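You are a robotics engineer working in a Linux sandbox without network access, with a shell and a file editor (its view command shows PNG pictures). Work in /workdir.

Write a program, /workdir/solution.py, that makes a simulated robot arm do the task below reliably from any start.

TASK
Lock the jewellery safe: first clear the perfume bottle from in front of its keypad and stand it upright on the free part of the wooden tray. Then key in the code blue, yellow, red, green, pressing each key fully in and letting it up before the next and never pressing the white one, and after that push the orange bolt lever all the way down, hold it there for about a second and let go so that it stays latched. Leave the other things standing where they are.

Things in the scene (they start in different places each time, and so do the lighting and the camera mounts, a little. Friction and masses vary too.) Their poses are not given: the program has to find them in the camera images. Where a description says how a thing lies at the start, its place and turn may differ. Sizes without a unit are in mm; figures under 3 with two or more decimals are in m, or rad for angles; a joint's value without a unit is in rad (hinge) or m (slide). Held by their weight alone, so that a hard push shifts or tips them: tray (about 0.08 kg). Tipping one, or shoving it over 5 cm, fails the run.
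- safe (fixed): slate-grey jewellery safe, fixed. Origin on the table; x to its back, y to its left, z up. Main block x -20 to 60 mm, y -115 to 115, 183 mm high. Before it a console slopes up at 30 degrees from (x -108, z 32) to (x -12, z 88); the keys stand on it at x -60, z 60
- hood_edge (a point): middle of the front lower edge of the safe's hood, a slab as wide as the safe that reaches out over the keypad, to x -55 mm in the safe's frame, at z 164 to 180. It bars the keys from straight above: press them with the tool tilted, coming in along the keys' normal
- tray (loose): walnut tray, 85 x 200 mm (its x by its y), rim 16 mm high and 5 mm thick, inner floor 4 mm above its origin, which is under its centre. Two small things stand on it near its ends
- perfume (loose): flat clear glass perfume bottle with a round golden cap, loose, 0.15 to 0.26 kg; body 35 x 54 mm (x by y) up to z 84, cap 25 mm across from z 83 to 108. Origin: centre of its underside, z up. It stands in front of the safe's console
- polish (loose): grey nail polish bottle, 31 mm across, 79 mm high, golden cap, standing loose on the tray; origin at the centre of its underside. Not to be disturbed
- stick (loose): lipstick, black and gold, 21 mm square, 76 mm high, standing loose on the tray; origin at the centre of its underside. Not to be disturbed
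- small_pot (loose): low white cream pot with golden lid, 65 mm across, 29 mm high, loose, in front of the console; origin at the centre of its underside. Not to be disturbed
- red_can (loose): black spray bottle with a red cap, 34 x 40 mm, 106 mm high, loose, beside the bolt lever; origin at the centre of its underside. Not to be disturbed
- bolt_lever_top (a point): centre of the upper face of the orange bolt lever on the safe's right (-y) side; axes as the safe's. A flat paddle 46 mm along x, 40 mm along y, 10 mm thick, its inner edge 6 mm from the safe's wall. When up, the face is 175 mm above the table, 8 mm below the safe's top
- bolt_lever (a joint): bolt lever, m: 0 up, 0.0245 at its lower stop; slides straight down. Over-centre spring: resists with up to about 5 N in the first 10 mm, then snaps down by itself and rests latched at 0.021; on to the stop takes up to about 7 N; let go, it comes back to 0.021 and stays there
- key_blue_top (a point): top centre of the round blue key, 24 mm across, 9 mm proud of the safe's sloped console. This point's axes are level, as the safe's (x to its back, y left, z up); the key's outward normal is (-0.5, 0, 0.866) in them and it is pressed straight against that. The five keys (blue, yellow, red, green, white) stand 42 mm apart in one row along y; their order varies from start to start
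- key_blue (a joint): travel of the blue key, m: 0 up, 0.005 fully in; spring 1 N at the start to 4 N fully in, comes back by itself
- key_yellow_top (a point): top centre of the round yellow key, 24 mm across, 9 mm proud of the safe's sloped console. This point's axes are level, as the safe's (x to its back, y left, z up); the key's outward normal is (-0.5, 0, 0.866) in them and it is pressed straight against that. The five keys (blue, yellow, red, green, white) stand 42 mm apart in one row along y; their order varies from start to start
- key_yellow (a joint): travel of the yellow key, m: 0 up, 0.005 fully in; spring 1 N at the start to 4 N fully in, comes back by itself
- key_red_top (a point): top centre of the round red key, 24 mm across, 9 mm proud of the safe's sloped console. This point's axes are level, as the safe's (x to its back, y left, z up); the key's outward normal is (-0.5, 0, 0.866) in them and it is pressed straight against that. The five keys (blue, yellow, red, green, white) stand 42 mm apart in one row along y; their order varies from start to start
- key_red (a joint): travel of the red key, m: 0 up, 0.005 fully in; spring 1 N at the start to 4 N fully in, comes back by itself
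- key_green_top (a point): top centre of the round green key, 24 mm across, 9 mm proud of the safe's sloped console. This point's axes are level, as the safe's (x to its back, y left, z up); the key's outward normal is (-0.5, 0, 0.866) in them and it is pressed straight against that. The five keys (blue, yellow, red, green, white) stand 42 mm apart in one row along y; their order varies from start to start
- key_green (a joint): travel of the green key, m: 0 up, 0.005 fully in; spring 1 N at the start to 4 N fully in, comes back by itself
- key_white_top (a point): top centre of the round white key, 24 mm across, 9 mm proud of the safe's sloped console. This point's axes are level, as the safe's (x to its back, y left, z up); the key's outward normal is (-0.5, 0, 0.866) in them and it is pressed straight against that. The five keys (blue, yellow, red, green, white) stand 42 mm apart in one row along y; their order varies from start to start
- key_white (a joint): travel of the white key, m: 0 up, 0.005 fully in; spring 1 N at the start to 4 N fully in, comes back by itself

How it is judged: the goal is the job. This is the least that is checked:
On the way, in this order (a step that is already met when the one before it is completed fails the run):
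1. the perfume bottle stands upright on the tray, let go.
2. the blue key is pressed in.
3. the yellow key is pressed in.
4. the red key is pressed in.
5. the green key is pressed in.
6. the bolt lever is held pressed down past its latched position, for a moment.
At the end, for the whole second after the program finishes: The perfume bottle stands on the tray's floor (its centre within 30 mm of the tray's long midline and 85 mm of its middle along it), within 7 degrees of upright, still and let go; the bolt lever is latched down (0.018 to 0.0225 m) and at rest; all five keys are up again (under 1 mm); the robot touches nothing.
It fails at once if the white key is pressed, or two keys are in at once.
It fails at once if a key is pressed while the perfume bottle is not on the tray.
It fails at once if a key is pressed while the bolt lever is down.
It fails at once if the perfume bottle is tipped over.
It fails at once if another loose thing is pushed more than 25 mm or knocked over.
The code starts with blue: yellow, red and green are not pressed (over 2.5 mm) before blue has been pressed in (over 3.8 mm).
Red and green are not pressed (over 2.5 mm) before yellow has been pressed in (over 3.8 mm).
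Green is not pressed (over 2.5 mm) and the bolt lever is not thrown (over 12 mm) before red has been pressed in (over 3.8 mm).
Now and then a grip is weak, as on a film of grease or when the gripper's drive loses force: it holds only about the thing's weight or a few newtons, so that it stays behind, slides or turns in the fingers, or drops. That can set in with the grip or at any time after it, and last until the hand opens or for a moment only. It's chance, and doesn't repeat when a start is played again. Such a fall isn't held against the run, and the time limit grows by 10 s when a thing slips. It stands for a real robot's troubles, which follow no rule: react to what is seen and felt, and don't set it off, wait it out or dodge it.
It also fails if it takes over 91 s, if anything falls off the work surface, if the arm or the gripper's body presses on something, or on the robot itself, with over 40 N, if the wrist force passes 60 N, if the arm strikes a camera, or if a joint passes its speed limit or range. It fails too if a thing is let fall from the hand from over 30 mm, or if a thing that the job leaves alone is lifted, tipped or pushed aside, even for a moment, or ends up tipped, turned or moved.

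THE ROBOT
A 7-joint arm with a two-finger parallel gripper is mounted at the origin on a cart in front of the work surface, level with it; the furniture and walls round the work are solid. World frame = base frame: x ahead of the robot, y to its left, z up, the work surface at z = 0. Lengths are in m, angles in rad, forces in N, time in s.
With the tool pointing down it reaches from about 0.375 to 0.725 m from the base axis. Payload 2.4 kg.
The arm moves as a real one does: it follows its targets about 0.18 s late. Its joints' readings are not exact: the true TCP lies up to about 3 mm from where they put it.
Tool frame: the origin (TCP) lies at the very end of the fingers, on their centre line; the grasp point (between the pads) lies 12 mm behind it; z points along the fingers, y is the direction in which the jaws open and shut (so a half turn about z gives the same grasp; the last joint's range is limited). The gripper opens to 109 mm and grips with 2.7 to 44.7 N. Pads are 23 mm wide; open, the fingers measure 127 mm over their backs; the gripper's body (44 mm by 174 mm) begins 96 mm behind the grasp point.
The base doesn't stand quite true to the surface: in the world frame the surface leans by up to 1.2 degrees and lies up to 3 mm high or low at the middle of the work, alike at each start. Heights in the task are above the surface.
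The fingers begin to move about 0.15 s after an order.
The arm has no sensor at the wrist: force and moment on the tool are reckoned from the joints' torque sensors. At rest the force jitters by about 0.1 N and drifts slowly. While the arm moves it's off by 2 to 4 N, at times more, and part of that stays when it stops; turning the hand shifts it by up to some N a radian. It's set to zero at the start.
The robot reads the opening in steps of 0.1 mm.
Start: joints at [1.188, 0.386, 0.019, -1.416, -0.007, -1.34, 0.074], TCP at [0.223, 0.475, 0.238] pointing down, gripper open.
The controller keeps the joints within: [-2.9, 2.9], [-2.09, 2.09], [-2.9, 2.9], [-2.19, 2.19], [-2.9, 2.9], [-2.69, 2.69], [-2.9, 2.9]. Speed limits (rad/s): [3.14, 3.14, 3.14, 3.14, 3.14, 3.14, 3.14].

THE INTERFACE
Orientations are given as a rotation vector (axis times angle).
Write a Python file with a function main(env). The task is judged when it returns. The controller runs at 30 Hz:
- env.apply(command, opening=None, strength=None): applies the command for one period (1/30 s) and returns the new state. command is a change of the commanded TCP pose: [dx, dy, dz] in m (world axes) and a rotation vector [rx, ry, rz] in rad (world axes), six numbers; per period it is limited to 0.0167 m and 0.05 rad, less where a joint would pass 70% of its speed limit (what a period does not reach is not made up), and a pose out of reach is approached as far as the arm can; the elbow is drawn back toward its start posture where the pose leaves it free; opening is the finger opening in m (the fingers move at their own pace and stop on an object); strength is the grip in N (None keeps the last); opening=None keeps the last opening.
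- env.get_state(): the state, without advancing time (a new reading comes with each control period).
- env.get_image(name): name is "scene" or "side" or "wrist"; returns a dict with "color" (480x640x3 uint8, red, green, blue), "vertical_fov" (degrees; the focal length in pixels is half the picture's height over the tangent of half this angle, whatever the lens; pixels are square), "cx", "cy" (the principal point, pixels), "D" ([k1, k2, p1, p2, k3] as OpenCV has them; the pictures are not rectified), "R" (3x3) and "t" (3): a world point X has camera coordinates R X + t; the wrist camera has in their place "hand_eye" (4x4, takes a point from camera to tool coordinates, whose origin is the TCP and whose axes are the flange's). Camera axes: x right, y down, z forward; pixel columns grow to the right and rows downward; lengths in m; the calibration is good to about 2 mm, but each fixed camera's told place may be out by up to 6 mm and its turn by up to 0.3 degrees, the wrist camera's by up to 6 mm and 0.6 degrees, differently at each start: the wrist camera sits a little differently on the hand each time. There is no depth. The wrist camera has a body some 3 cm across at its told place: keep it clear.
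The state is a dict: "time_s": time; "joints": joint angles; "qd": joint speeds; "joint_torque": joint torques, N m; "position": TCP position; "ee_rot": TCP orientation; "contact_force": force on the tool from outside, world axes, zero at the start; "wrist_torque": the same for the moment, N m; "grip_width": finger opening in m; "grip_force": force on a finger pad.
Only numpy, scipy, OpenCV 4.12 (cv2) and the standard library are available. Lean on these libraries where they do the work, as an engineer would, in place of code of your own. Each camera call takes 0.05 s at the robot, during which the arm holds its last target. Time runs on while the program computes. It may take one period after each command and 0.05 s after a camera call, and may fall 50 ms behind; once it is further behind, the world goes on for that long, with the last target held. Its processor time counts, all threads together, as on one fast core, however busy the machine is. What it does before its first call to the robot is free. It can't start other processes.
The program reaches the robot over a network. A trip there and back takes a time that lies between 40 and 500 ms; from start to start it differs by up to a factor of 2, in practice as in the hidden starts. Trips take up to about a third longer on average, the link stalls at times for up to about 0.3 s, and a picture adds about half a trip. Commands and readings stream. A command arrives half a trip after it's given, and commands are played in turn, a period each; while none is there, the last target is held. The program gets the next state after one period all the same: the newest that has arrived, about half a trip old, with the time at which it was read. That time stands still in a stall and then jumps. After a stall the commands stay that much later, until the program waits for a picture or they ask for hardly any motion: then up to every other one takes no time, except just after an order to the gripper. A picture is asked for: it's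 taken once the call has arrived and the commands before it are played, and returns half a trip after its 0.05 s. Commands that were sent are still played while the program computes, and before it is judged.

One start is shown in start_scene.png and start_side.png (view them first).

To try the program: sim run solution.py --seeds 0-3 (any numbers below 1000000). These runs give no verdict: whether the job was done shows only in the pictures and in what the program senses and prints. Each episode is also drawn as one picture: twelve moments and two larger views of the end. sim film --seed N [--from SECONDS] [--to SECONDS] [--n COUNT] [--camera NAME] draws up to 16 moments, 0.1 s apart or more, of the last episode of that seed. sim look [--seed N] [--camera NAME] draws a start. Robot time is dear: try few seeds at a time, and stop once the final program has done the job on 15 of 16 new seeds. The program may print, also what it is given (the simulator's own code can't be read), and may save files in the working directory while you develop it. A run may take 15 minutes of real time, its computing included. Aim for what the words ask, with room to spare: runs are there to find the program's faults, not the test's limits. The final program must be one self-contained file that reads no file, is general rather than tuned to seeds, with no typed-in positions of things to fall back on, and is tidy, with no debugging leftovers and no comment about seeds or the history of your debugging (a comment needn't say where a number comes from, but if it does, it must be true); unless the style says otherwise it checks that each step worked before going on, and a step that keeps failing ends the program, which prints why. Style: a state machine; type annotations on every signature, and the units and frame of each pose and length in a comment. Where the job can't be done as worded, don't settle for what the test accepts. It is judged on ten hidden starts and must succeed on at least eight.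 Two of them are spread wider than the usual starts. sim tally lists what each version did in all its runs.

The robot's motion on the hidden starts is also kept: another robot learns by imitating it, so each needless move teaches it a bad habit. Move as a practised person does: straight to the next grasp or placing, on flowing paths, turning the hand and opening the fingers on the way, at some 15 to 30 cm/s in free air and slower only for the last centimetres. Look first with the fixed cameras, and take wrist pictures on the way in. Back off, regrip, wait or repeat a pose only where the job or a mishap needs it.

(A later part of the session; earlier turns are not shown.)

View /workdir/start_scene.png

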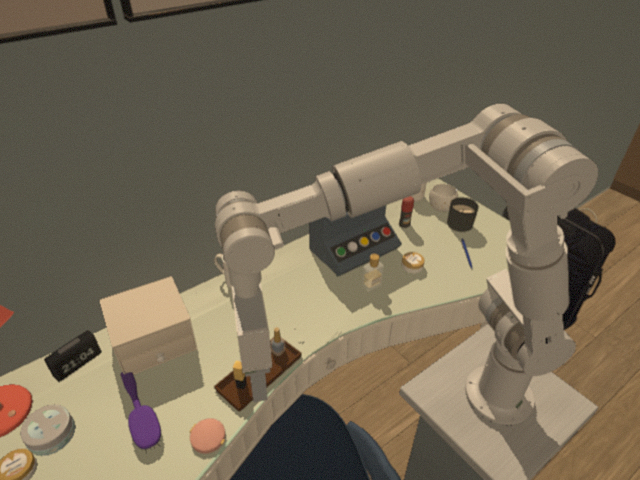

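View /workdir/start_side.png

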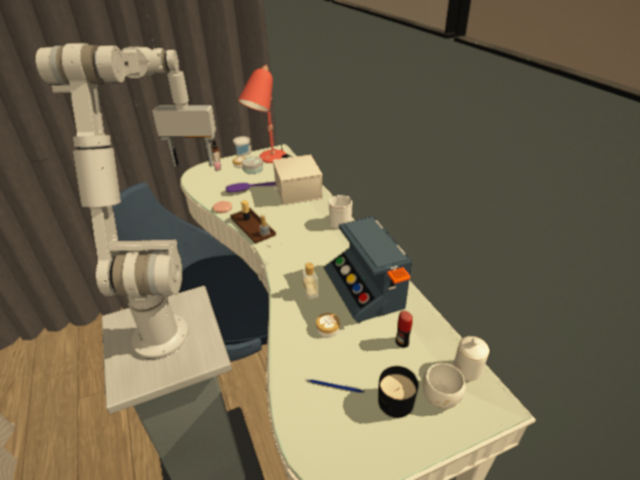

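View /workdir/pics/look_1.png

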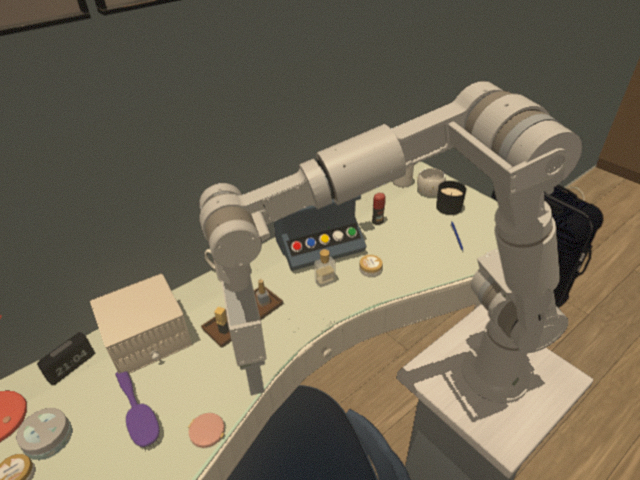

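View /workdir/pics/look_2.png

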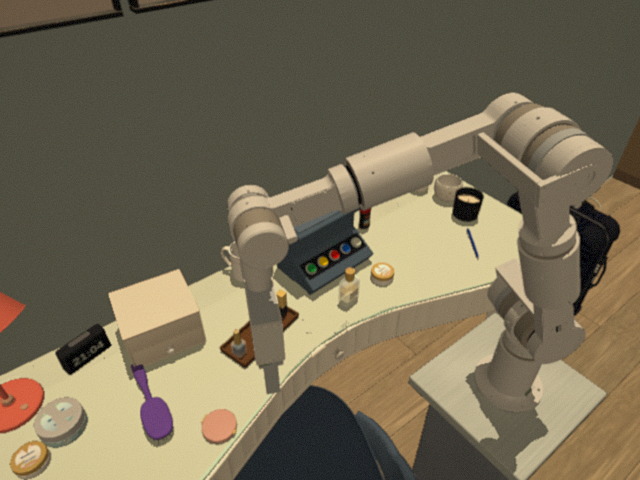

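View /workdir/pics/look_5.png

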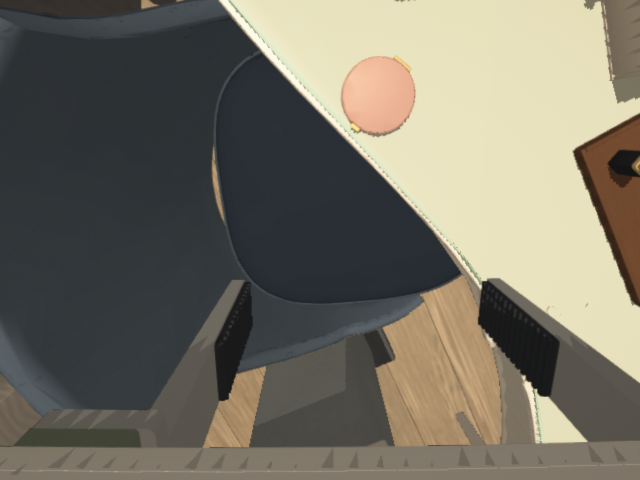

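```bash
cd /workdir; mkdir -p data dev; cat > dev/grab.py <<'E'
import pickle, time, numpy as np
def main(env):
    s=env.get_state()
    d={n:env.get_image(n) for n in ("scene","side","wrist")}
    d['state']=s
    np.set_printoptions(precision=4,suppress=True)
    print(s)
    for n in ("scene","side","wrist"):
        print(n,{k:v for k,v in d[n].items() if k!='color'})
    print(env.get_state()['time_s'])
    pickle.dump(d,open(f'/workdir/data/g_{time.time_ns()}.pkl','wb'))
E
time sim run dev/grab.py --seeds 0-1; ls data pics
```

```text
seed 0: ran (1.94 s)
  peaks (forces smoothed over 0.04 s; joint_speed as a share of its limit): {'wrist_N': 0.03, 'joint_speed': 0.0}
  printed:
    {'time_s': 0.0, 'joints': array([ 1.1857,  0.3883,  0.0219, -1.4164, -0.0047, -1.3378,  0.0755]), 'qd': array([-0.0008, -0.0003, -0.001 ,  0.0002, -0.0001,  0.0019,  0.0003]), 'joint_torque': array([ -0.0502, -19.3906,  -1.0277,  10.4045,  -0.3914,  -0.0125,
             0.0641]), 'position': array([0.2219, 0.4766, 0.2369]), 'ee_rot': array([-2.6499, -1.6828,  0.0045]), 'contact_force': array([0., 0., 0.]), 'wrist_torque': array([-0.0032, -0.0021, -0.0049]), 'grip_force': 0.0, 'grip_width': 0.108864}
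    scene {'vertical_fov': 52.83003246351592, 'cx': 318.4189743667555, 'cy': 240.02205612067817, 'D': array([0.0191, 0.    , 0.    , 0.    , 0.    ]), 'R': array([[-0.6442, -0.7644, -0.0284],
           [-0.4801,  0.4329, -0.7629],
           [ 0.5954, -0.4778, -0.6459]]), 't': array([0.3925, 0.2962, 1.0989])}
    side {'vertical_fov': 58.4366381799392, 'cx': 322.6191592107801, 'cy': 234.8706940350489, 'D': array([-0.031,  0.   ,  0.   ,  0.   ,  0.   ]), 'R': array([[ 0.9134, -0.4067, -0.0158],
           [-0.251 , -0.5324, -0.8084],
           [ 0.3204,  0.7424, -0.5884]]), 't': array([-0.439 ,  0.2759,  1.1491])}
    wrist {'vertical_fov': 62.279106483822396, 'cx': 318.0955908110448, 'cy': 236.54203102714504, 'D': array([-0.0258,  0.    ,  0.    ,  0.    ,  0.    ]), 'hand_eye': array([[-0.0002, -0.9683, -0.2499,  0.0751],
           [ 1.    , -0.0004,  0.0006, -0.0201],
           [-0.0006, -0.2499,  0.9683, -0.1782],
           [ 0.    ,  0.    ,  0.    ,  1.    ]])}
    0.5917
seed 1: ran (1.91 s)
  peaks (forces smoothed over 0.04 s; joint_speed as a share of its limit): {'wrist_N': 0.03, 'joint_speed': 0.0}
  printed:
    {'time_s': 0.0, 'joints': array([ 1.1857,  0.3883,  0.0219, -1.4164, -0.0047, -1.3378,  0.0755]), 'qd': array([-0.0007,  0.    ,  0.0007,  0.001 , -0.    ,  0.0012,  0.0005]), 'joint_torque': array([ -0.0408, -19.321 ,  -0.9942,  10.4873,  -0.3295,   0.0142,
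             0.063 ]), 'position': array([0.2219, 0.4766, 0.2369]), 'ee_rot': array([-2.6499, -1.6828,  0.0045]), 'contact_force': array([0., 0., 0.]), 'wrist_torque': array([ 0.0048, -0.011 ,  0.0032]), 'grip_force': 0.0, 'grip_width': 0.108864}
    scene {'vertical_fov': 52.83003246351592, 'cx': 318.4189743667555, 'cy': 240.02205612067817, 'D': array([0.0191, 0.    , 0.    , 0.    , 0.    ]), 'R': array([[-0.6111, -0.7915, -0.0116],
           [-0.5037,  0.4002, -0.7656],
           [ 0.6106, -0.462 , -0.6432]]), 't': array([0.4286, 0.3184, 1.0897])}
    side {'vertical_fov': 58.4366381799392, 'cx': 322.6191592107801, 'cy': 234.8706940350489, 'D': array([-0.031,  0.   ,  0.   ,  0.   ,  0.   ]), 'R': array([[ 0.9201, -0.3917, -0.0046],
           [-0.2442, -0.5644, -0.7885],
           [ 0.3063,  0.7267, -0.615 ]]), 't': array([-0.4503,  0.2546,  1.1657])}
    wrist {'vertical_fov': 62.279106483822396, 'cx': 318.0955908110448, 'cy': 236.54203102714504, 'D': array([-0.0258,  0.    ,  0.    ,  0.    ,  0.    ]), 'hand_eye': array([[-0.0002, -0.9683, -0.2499,  0.0751],
           [ 1.    , -0.0004,  0.0006, -0.0201],
           [-0.0006, -0.2499,  0.9683, -0.1781],
           [ 0.    ,  0.    ,  0.    ,  1.    ]])}
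    0.5583
2 run
data:
g_1799213396237097340.pkl
g_1799213396272759988.pkl

pics:
look_1.png
look_2.png
look_3.png
look_4.png
look_5.png

real	0m3.293s
user	0m0.025s
sys	0m0.000s
```

```bash
cd /workdir; rm data/*; cat > dev/grab.py <<'E'
import pickle, time, numpy as np
def main(env):
    s=env.get_state()
    d={n:env.get_image(n) for n in ("scene","side","wrist")}
    d['state']=s
    print(env.get_state()['time_s'])
    pickle.dump(d,open('/workdir/data/last.pkl','wb'))
E
for s in $(seq 0 19); do sim run dev/grab.py --seeds $s | head -4 | tr '\n' ' ' | cut -c1-30,120-; echo; mv data/last.pkl data/start_$s.pkl; done
cat > dev/mont.py <<'E'
import pickle,cv2,numpy as np
for cam,(x0,y0,x1,y1) in dict(scene=(170,150,470,430),side=(190,150,490,430)).items():
    for part in range(2):
        ims=[]
        for s in range(part*10,part*10+10):
            im=pickle.load(open(f'data/start_{s}.pkl','rb'))[cam]['color'][y0:y1,x0:x1,::-1]
            im=cv2.resize(im,None,fx=1.6,fy=1.6,interpolation=cv2.INTER_CUBIC);cv2.putText(im,str(s),(5,20),0,.7,(255,255,255),2);ims.append(im)
        ims+= [ims[0]*0]*2
        cv2.imwrite(f'pics/m_{cam}{part}.png',np.vstack([np.hstack(ims[i*4:i*4+4]) for i in range(3)]))
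E
python3 dev/mont.py
```

```text
seed 0: ran (1.94 s)   peaks (nt_speed': 0.0}   printed:     0.5917 

seed 1: ran (1.91 s)   peaks (nt_speed': 0.0}   printed:     0.5583 

seed 2: ran (1.98 s)   peaks (nt_speed': 0.0}   printed:     0.6333 

seed 3: ran (1.89 s)   peaks (nt_speed': 0.0}   printed:     0.55 

seed 4: ran (1.78 s)   peaks (nt_speed': 0.0}   printed:     0.45 

seed 5: ran (1.97 s)   peaks (nt_speed': 0.0}   printed:     0.6333 

seed 6: ran (1.74 s)   peaks (nt_speed': 0.0}   printed:     0.4083 

seed 7: ran (1.9 s)   peaks (ft_speed': 0.0}   printed:     0.55 

seed 8: ran (1.82 s)   peaks (nt_speed': 0.0}   printed:     0.4833 

seed 9: ran (1.74 s)   peaks (nt_speed': 0.0}   printed:     0.4083 

seed 10: ran (1.81 s)   peaks int_speed': 0.0}   printed:     0.475 

seed 11: ran (1.71 s)   peaks int_speed': 0.0}   printed:     0.3833 

seed 12: ran (1.82 s)   peaks int_speed': 0.0}   printed:     0.4833 

seed 13: ran (1.79 s)   peaks int_speed': 0.0}   printed:     0.4583 

seed 14: ran (1.88 s)   peaks int_speed': 0.0}   printed:     0.5333 

seed 15: ran (1.77 s)   peaks int_speed': 0.0}   printed:     0.4417 

seed 16: ran (1.88 s)   peaks int_speed': 0.0}   printed:     0.5417 

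seed 17: ran (1.77 s)   peaks int_speed': 0.0}   printed:     0.4417 

seed 18: ran (1.77 s)   peaks int_speed': 0.0}   printed:     0.4333 

seed 19: ran (1.97 s)   peaks int_speed': 0.0}   printed:     0.6333
```

View /workdir/pics/m_scene0.png

View /workdir/pics/m_side0.png

View /workdir/pics/m_scene1.png

View /workdir/pics/m_side1.png

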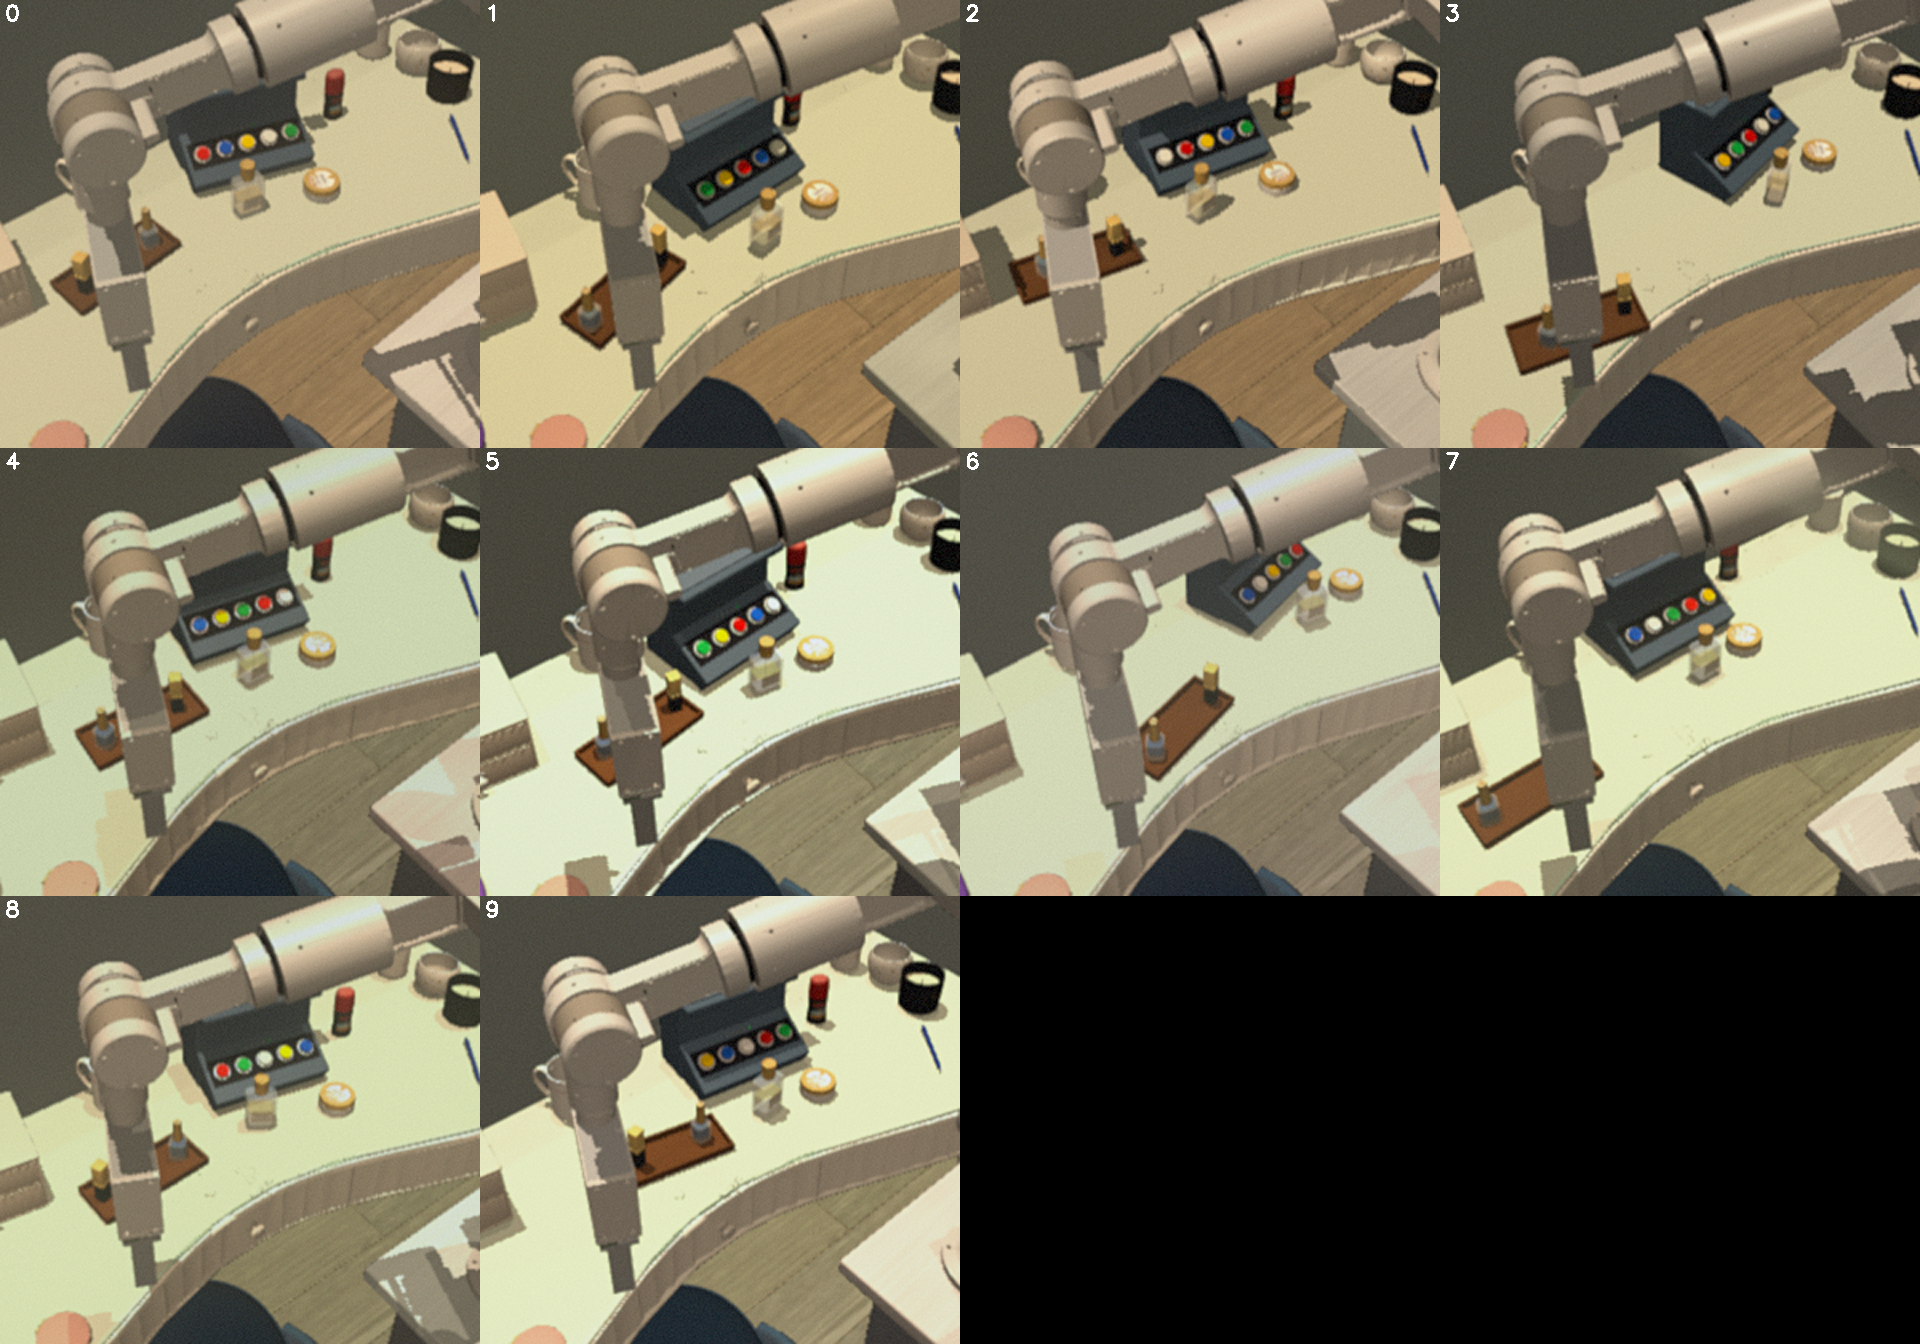

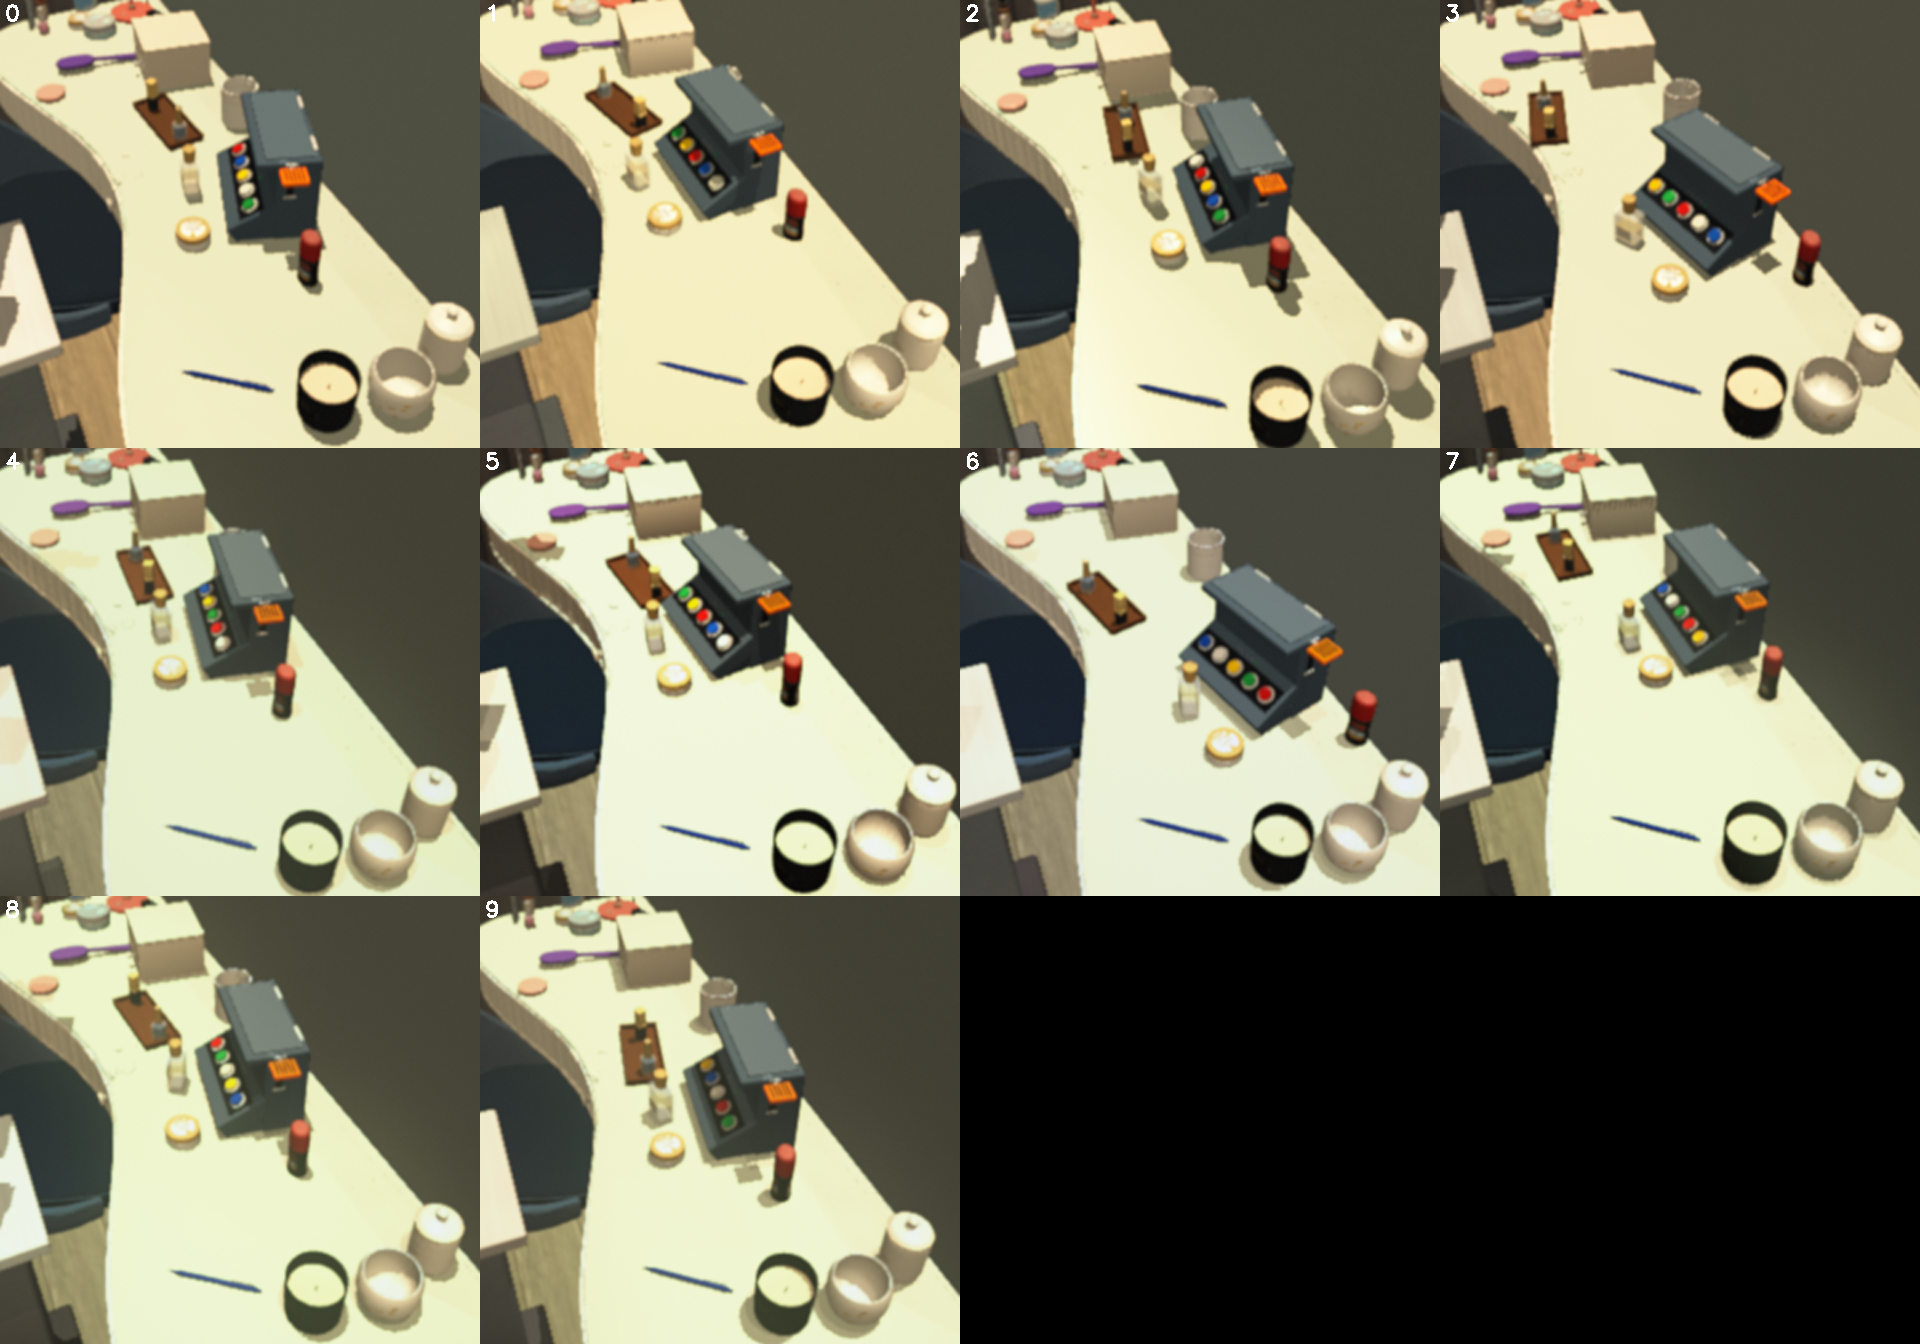

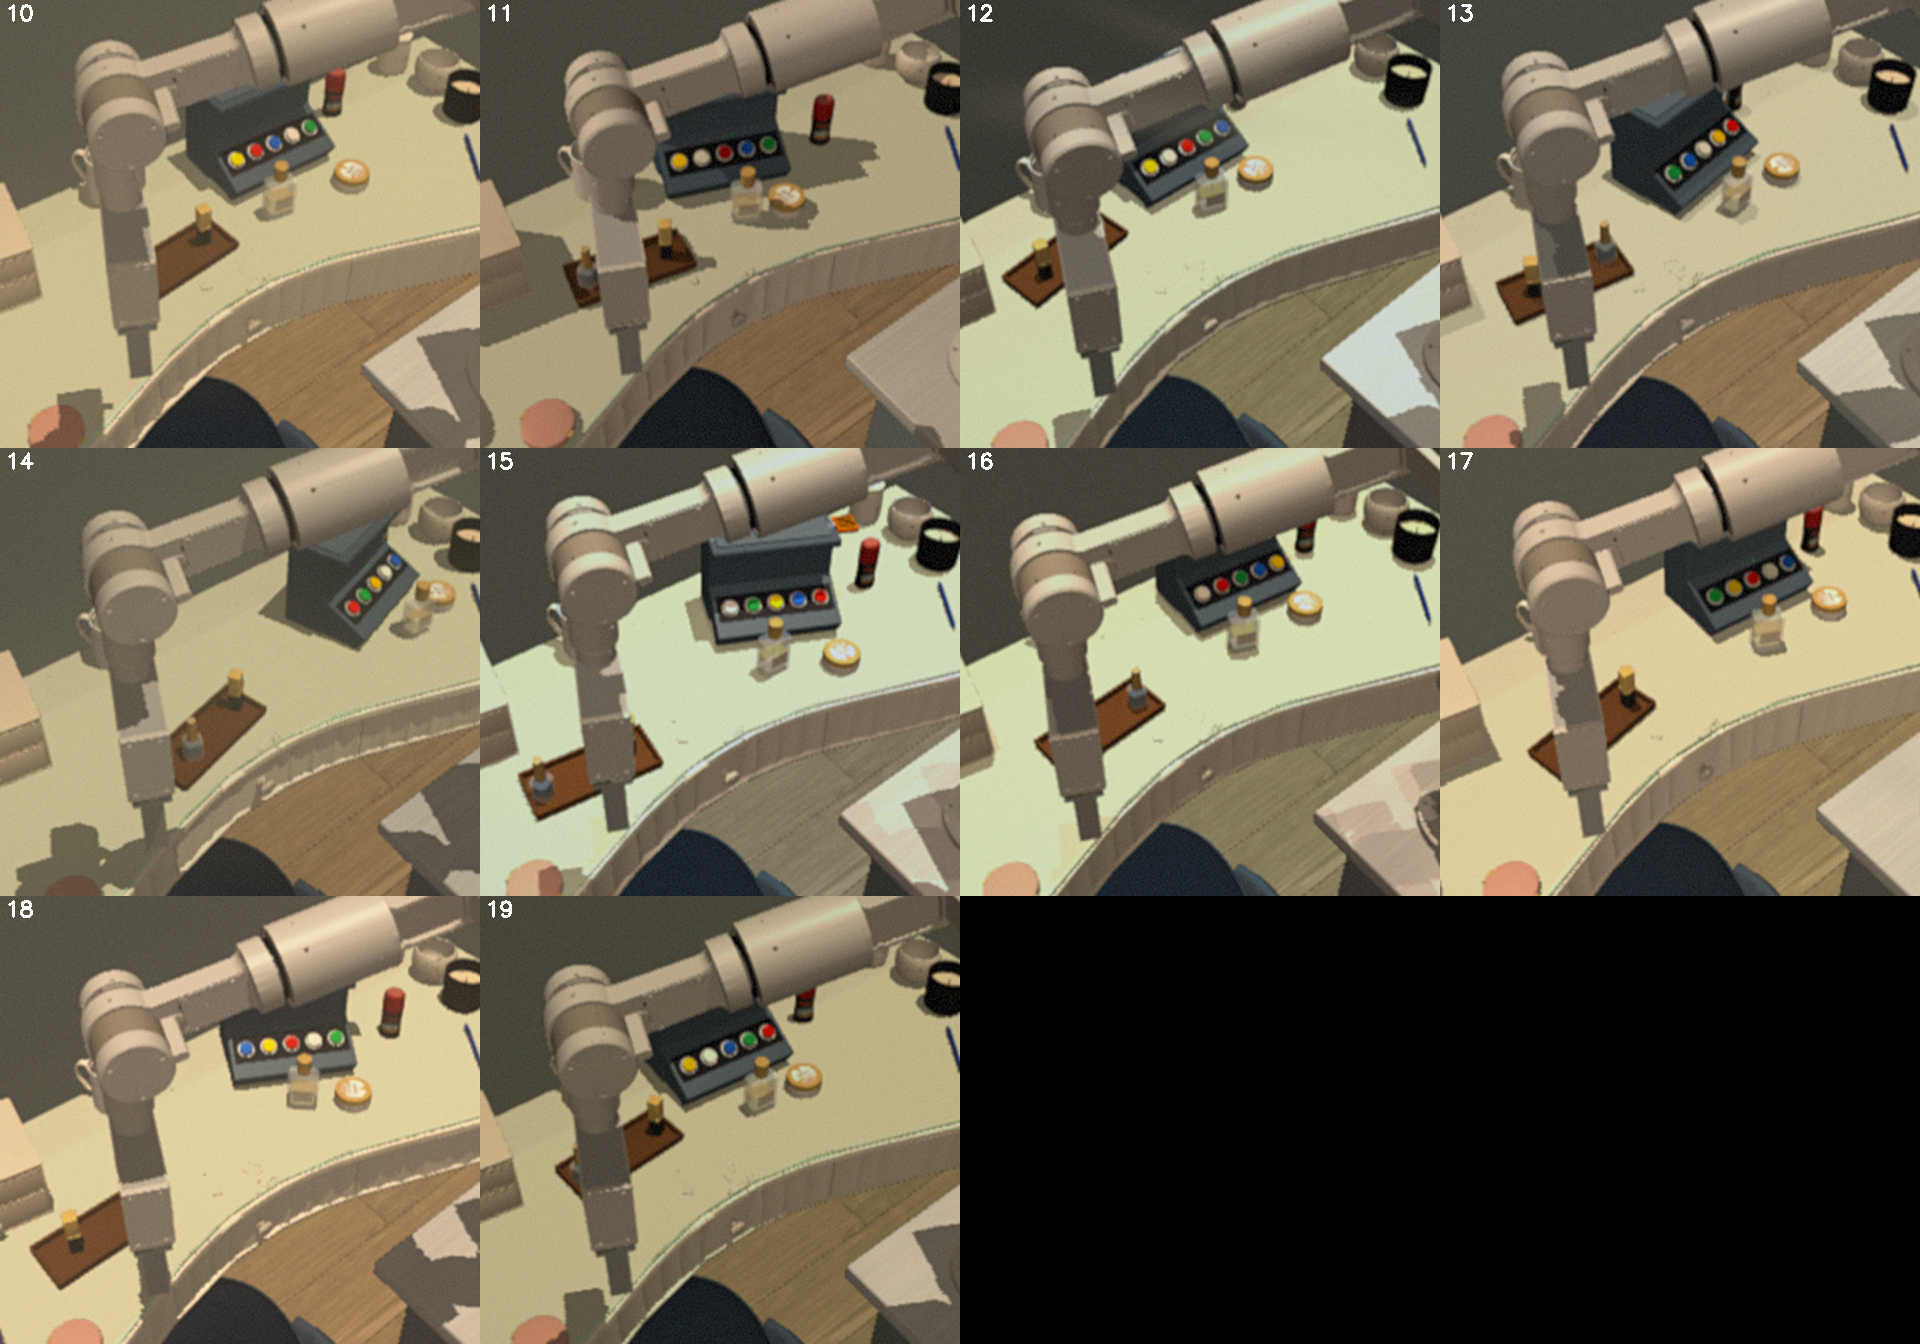

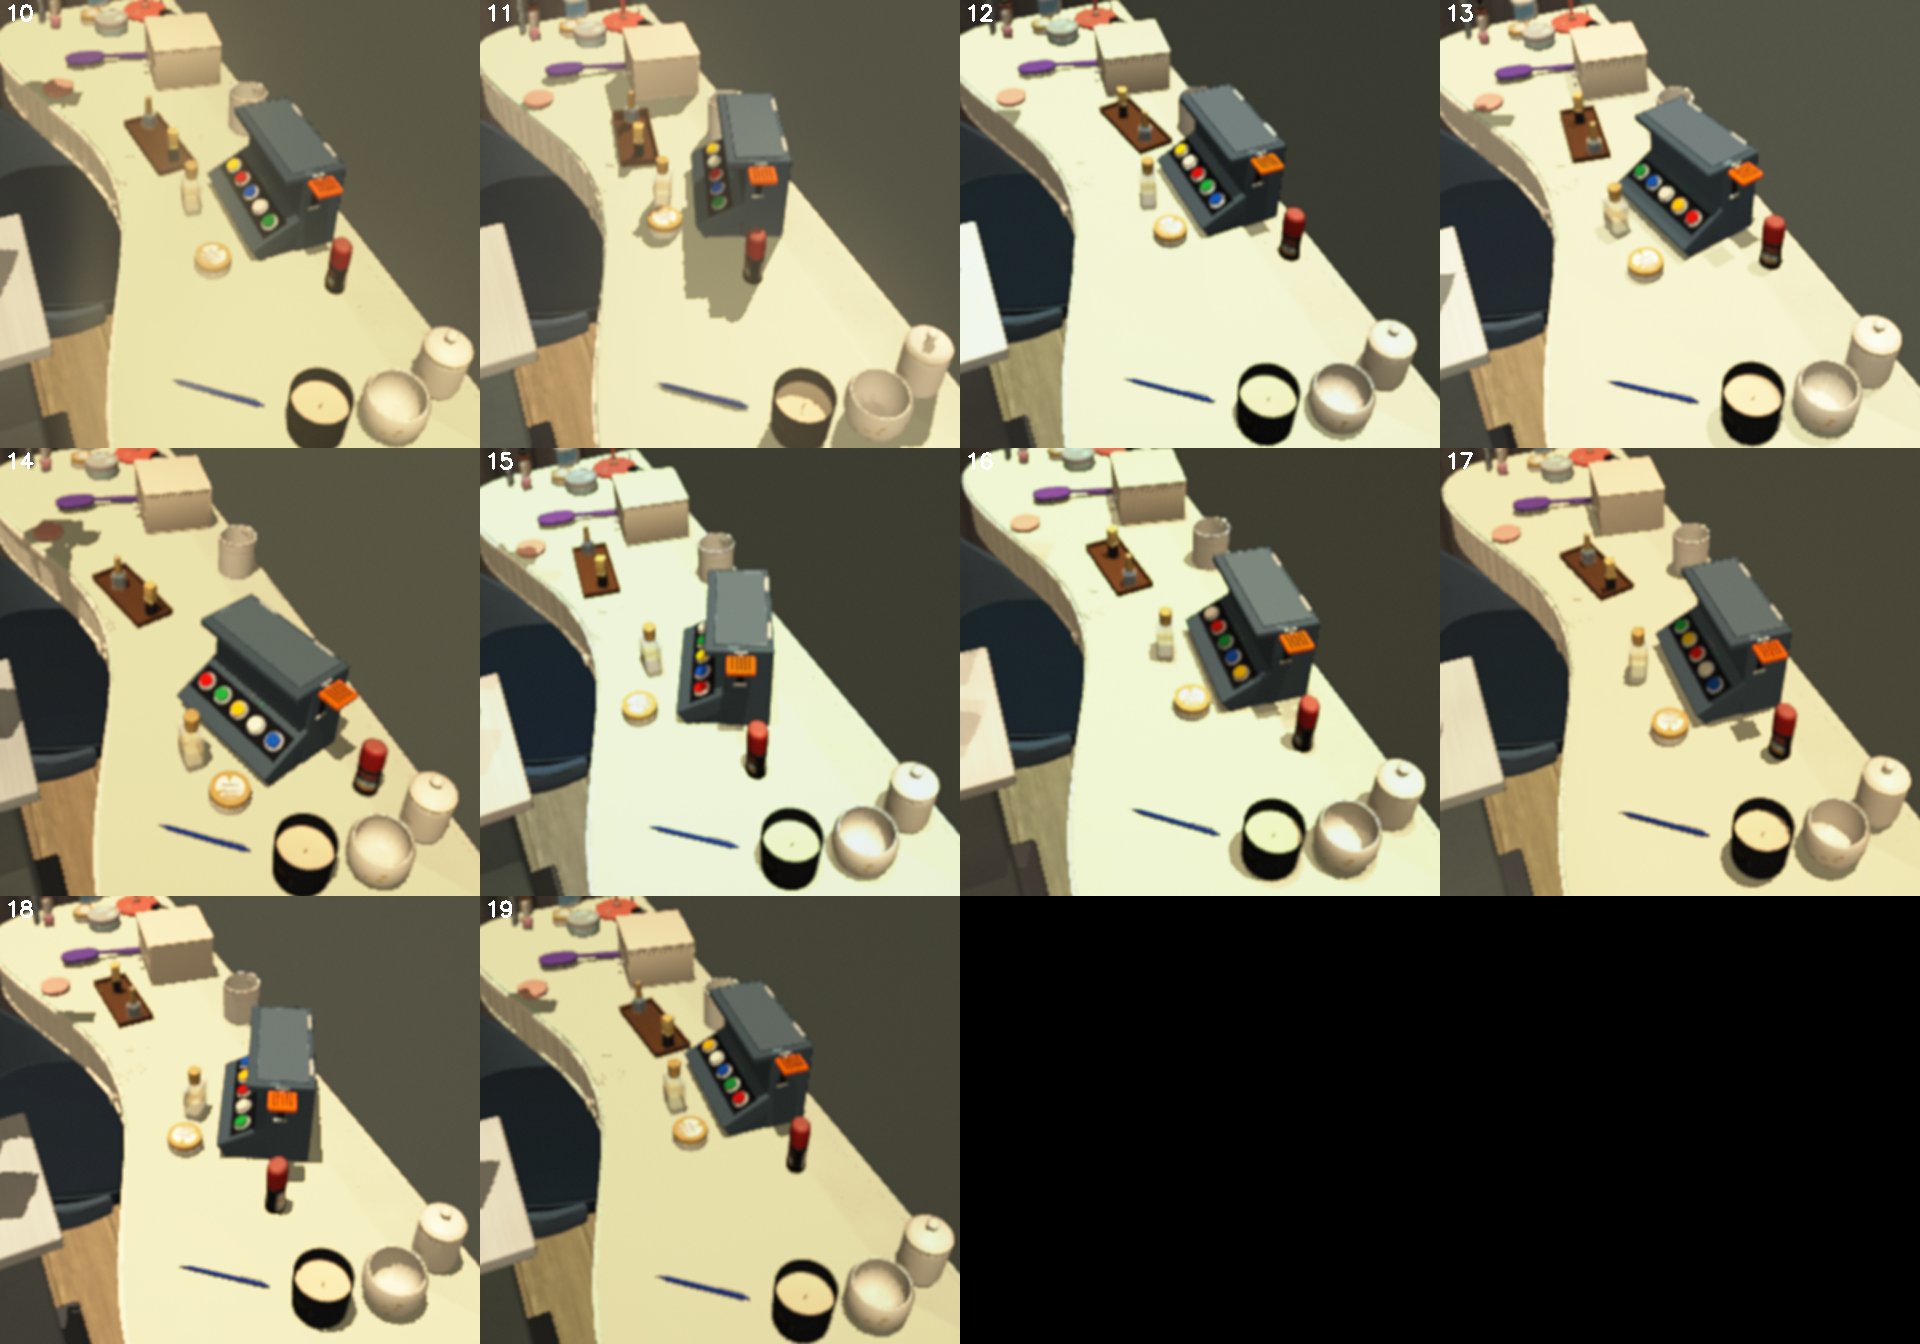

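```bash
cd /workdir; cat > dev/m2.py <<'E'
import pickle,cv2,numpy as np
ims=[]
for s in range(12):
    d=pickle.load(open(f'data/start_{s}.pkl','rb'))
    im=d['wrist']['color'][:,:,::-1].copy();print(d['wrist']['hand_eye'][:3].round(4).tolist(), d['state']['position'])
    cv2.putText(im,str(s),(5,20),0,.7,(255,255,255),2);ims.append(im)
cv2.imwrite(f'pics/m.png',np.vstack([np.hstack(ims[i*3:i*3+3]) for i in range(4)]))
E
python3 dev/m2.py
```

View /workdir/pics/m.png

```text
[[-0.0002, -0.9683, -0.2499, 0.0751], [1.0, -0.0004, 0.0006, -0.0201], [-0.0006, -0.2499, 0.9683, -0.1782]] [0.22191393 0.47658534 0.23691152]
[[-0.0002, -0.9683, -0.2499, 0.0751], [1.0, -0.0004, 0.0006, -0.0201], [-0.0006, -0.2499, 0.9683, -0.1781]] [0.22191419 0.47658583 0.23691042]
[[-0.0002, -0.9683, -0.2499, 0.0751], [1.0, -0.0004, 0.0006, -0.0201], [-0.0006, -0.2499, 0.9683, -0.1781]] [0.22191372 0.47658716 0.23691085]
[[-0.0002, -0.9683, -0.2499, 0.0751], [1.0, -0.0004, 0.0006, -0.0201], [-0.0006, -0.2499, 0.9683, -0.1781]] [0.22191364 0.47658622 0.23691086]
[[-0.0002, -0.9683, -0.2499, 0.075], [1.0, -0.0004, 0.0006, -0.0201], [-0.0006, -0.2499, 0.9683, -0.1781]] [0.22191397 0.47658667 0.23691113]
[[-0.0002, -0.9683, -0.2499, 0.0751], [1.0, -0.0004, 0.0006, -0.0201], [-0.0006, -0.2499, 0.9683, -0.1781]] [0.22191318 0.47658483 0.23691078]
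[[-0.0002, -0.9683, -0.2499, 0.0751], [1.0, -0.0004, 0.0006, -0.0201], [-0.0006, -0.2499, 0.9683, -0.1781]] [0.22191567 0.47658575 0.23691152]
[[-0.0002, -0.9683, -0.2499, 0.075], [1.0, -0.0004, 0.0006, -0.0201], [-0.0006, -0.2499, 0.9683, -0.1781]] [0.22191417 0.4765843  0.23690982]
[[-0.0002, -0.9683, -0.2499, 0.0751], [1.0, -0.0004, 0.0006, -0.0201], [-0.0006, -0.2499, 0.9683, -0.1781]] [0.22191522 0.47658657 0.23691161]
[[-0.0002, -0.9683, -0.2499, 0.0751], [1.0, -0.0004, 0.0006, -0.0201], [-0.0006, -0.2499, 0.9683, -0.1781]] [0.22191357 0.47658812 0.23691273]
[[-0.0002, -0.9683, -0.2499, 0.0751], [1.0, -0.0004, 0.0006, -0.0201], [-0.0006, -0.2499, 0.9683, -0.1781]] [0.22191403 0.47658617 0.23691036]
[[-0.0002, -0.9683, -0.2499, 0.0751], [1.0, -0.0004, 0.0006, -0.0201], [-0.0006, -0.2499, 0.9683, -0.1781]] [0.22191369 0.47658522 0.23690986]
```

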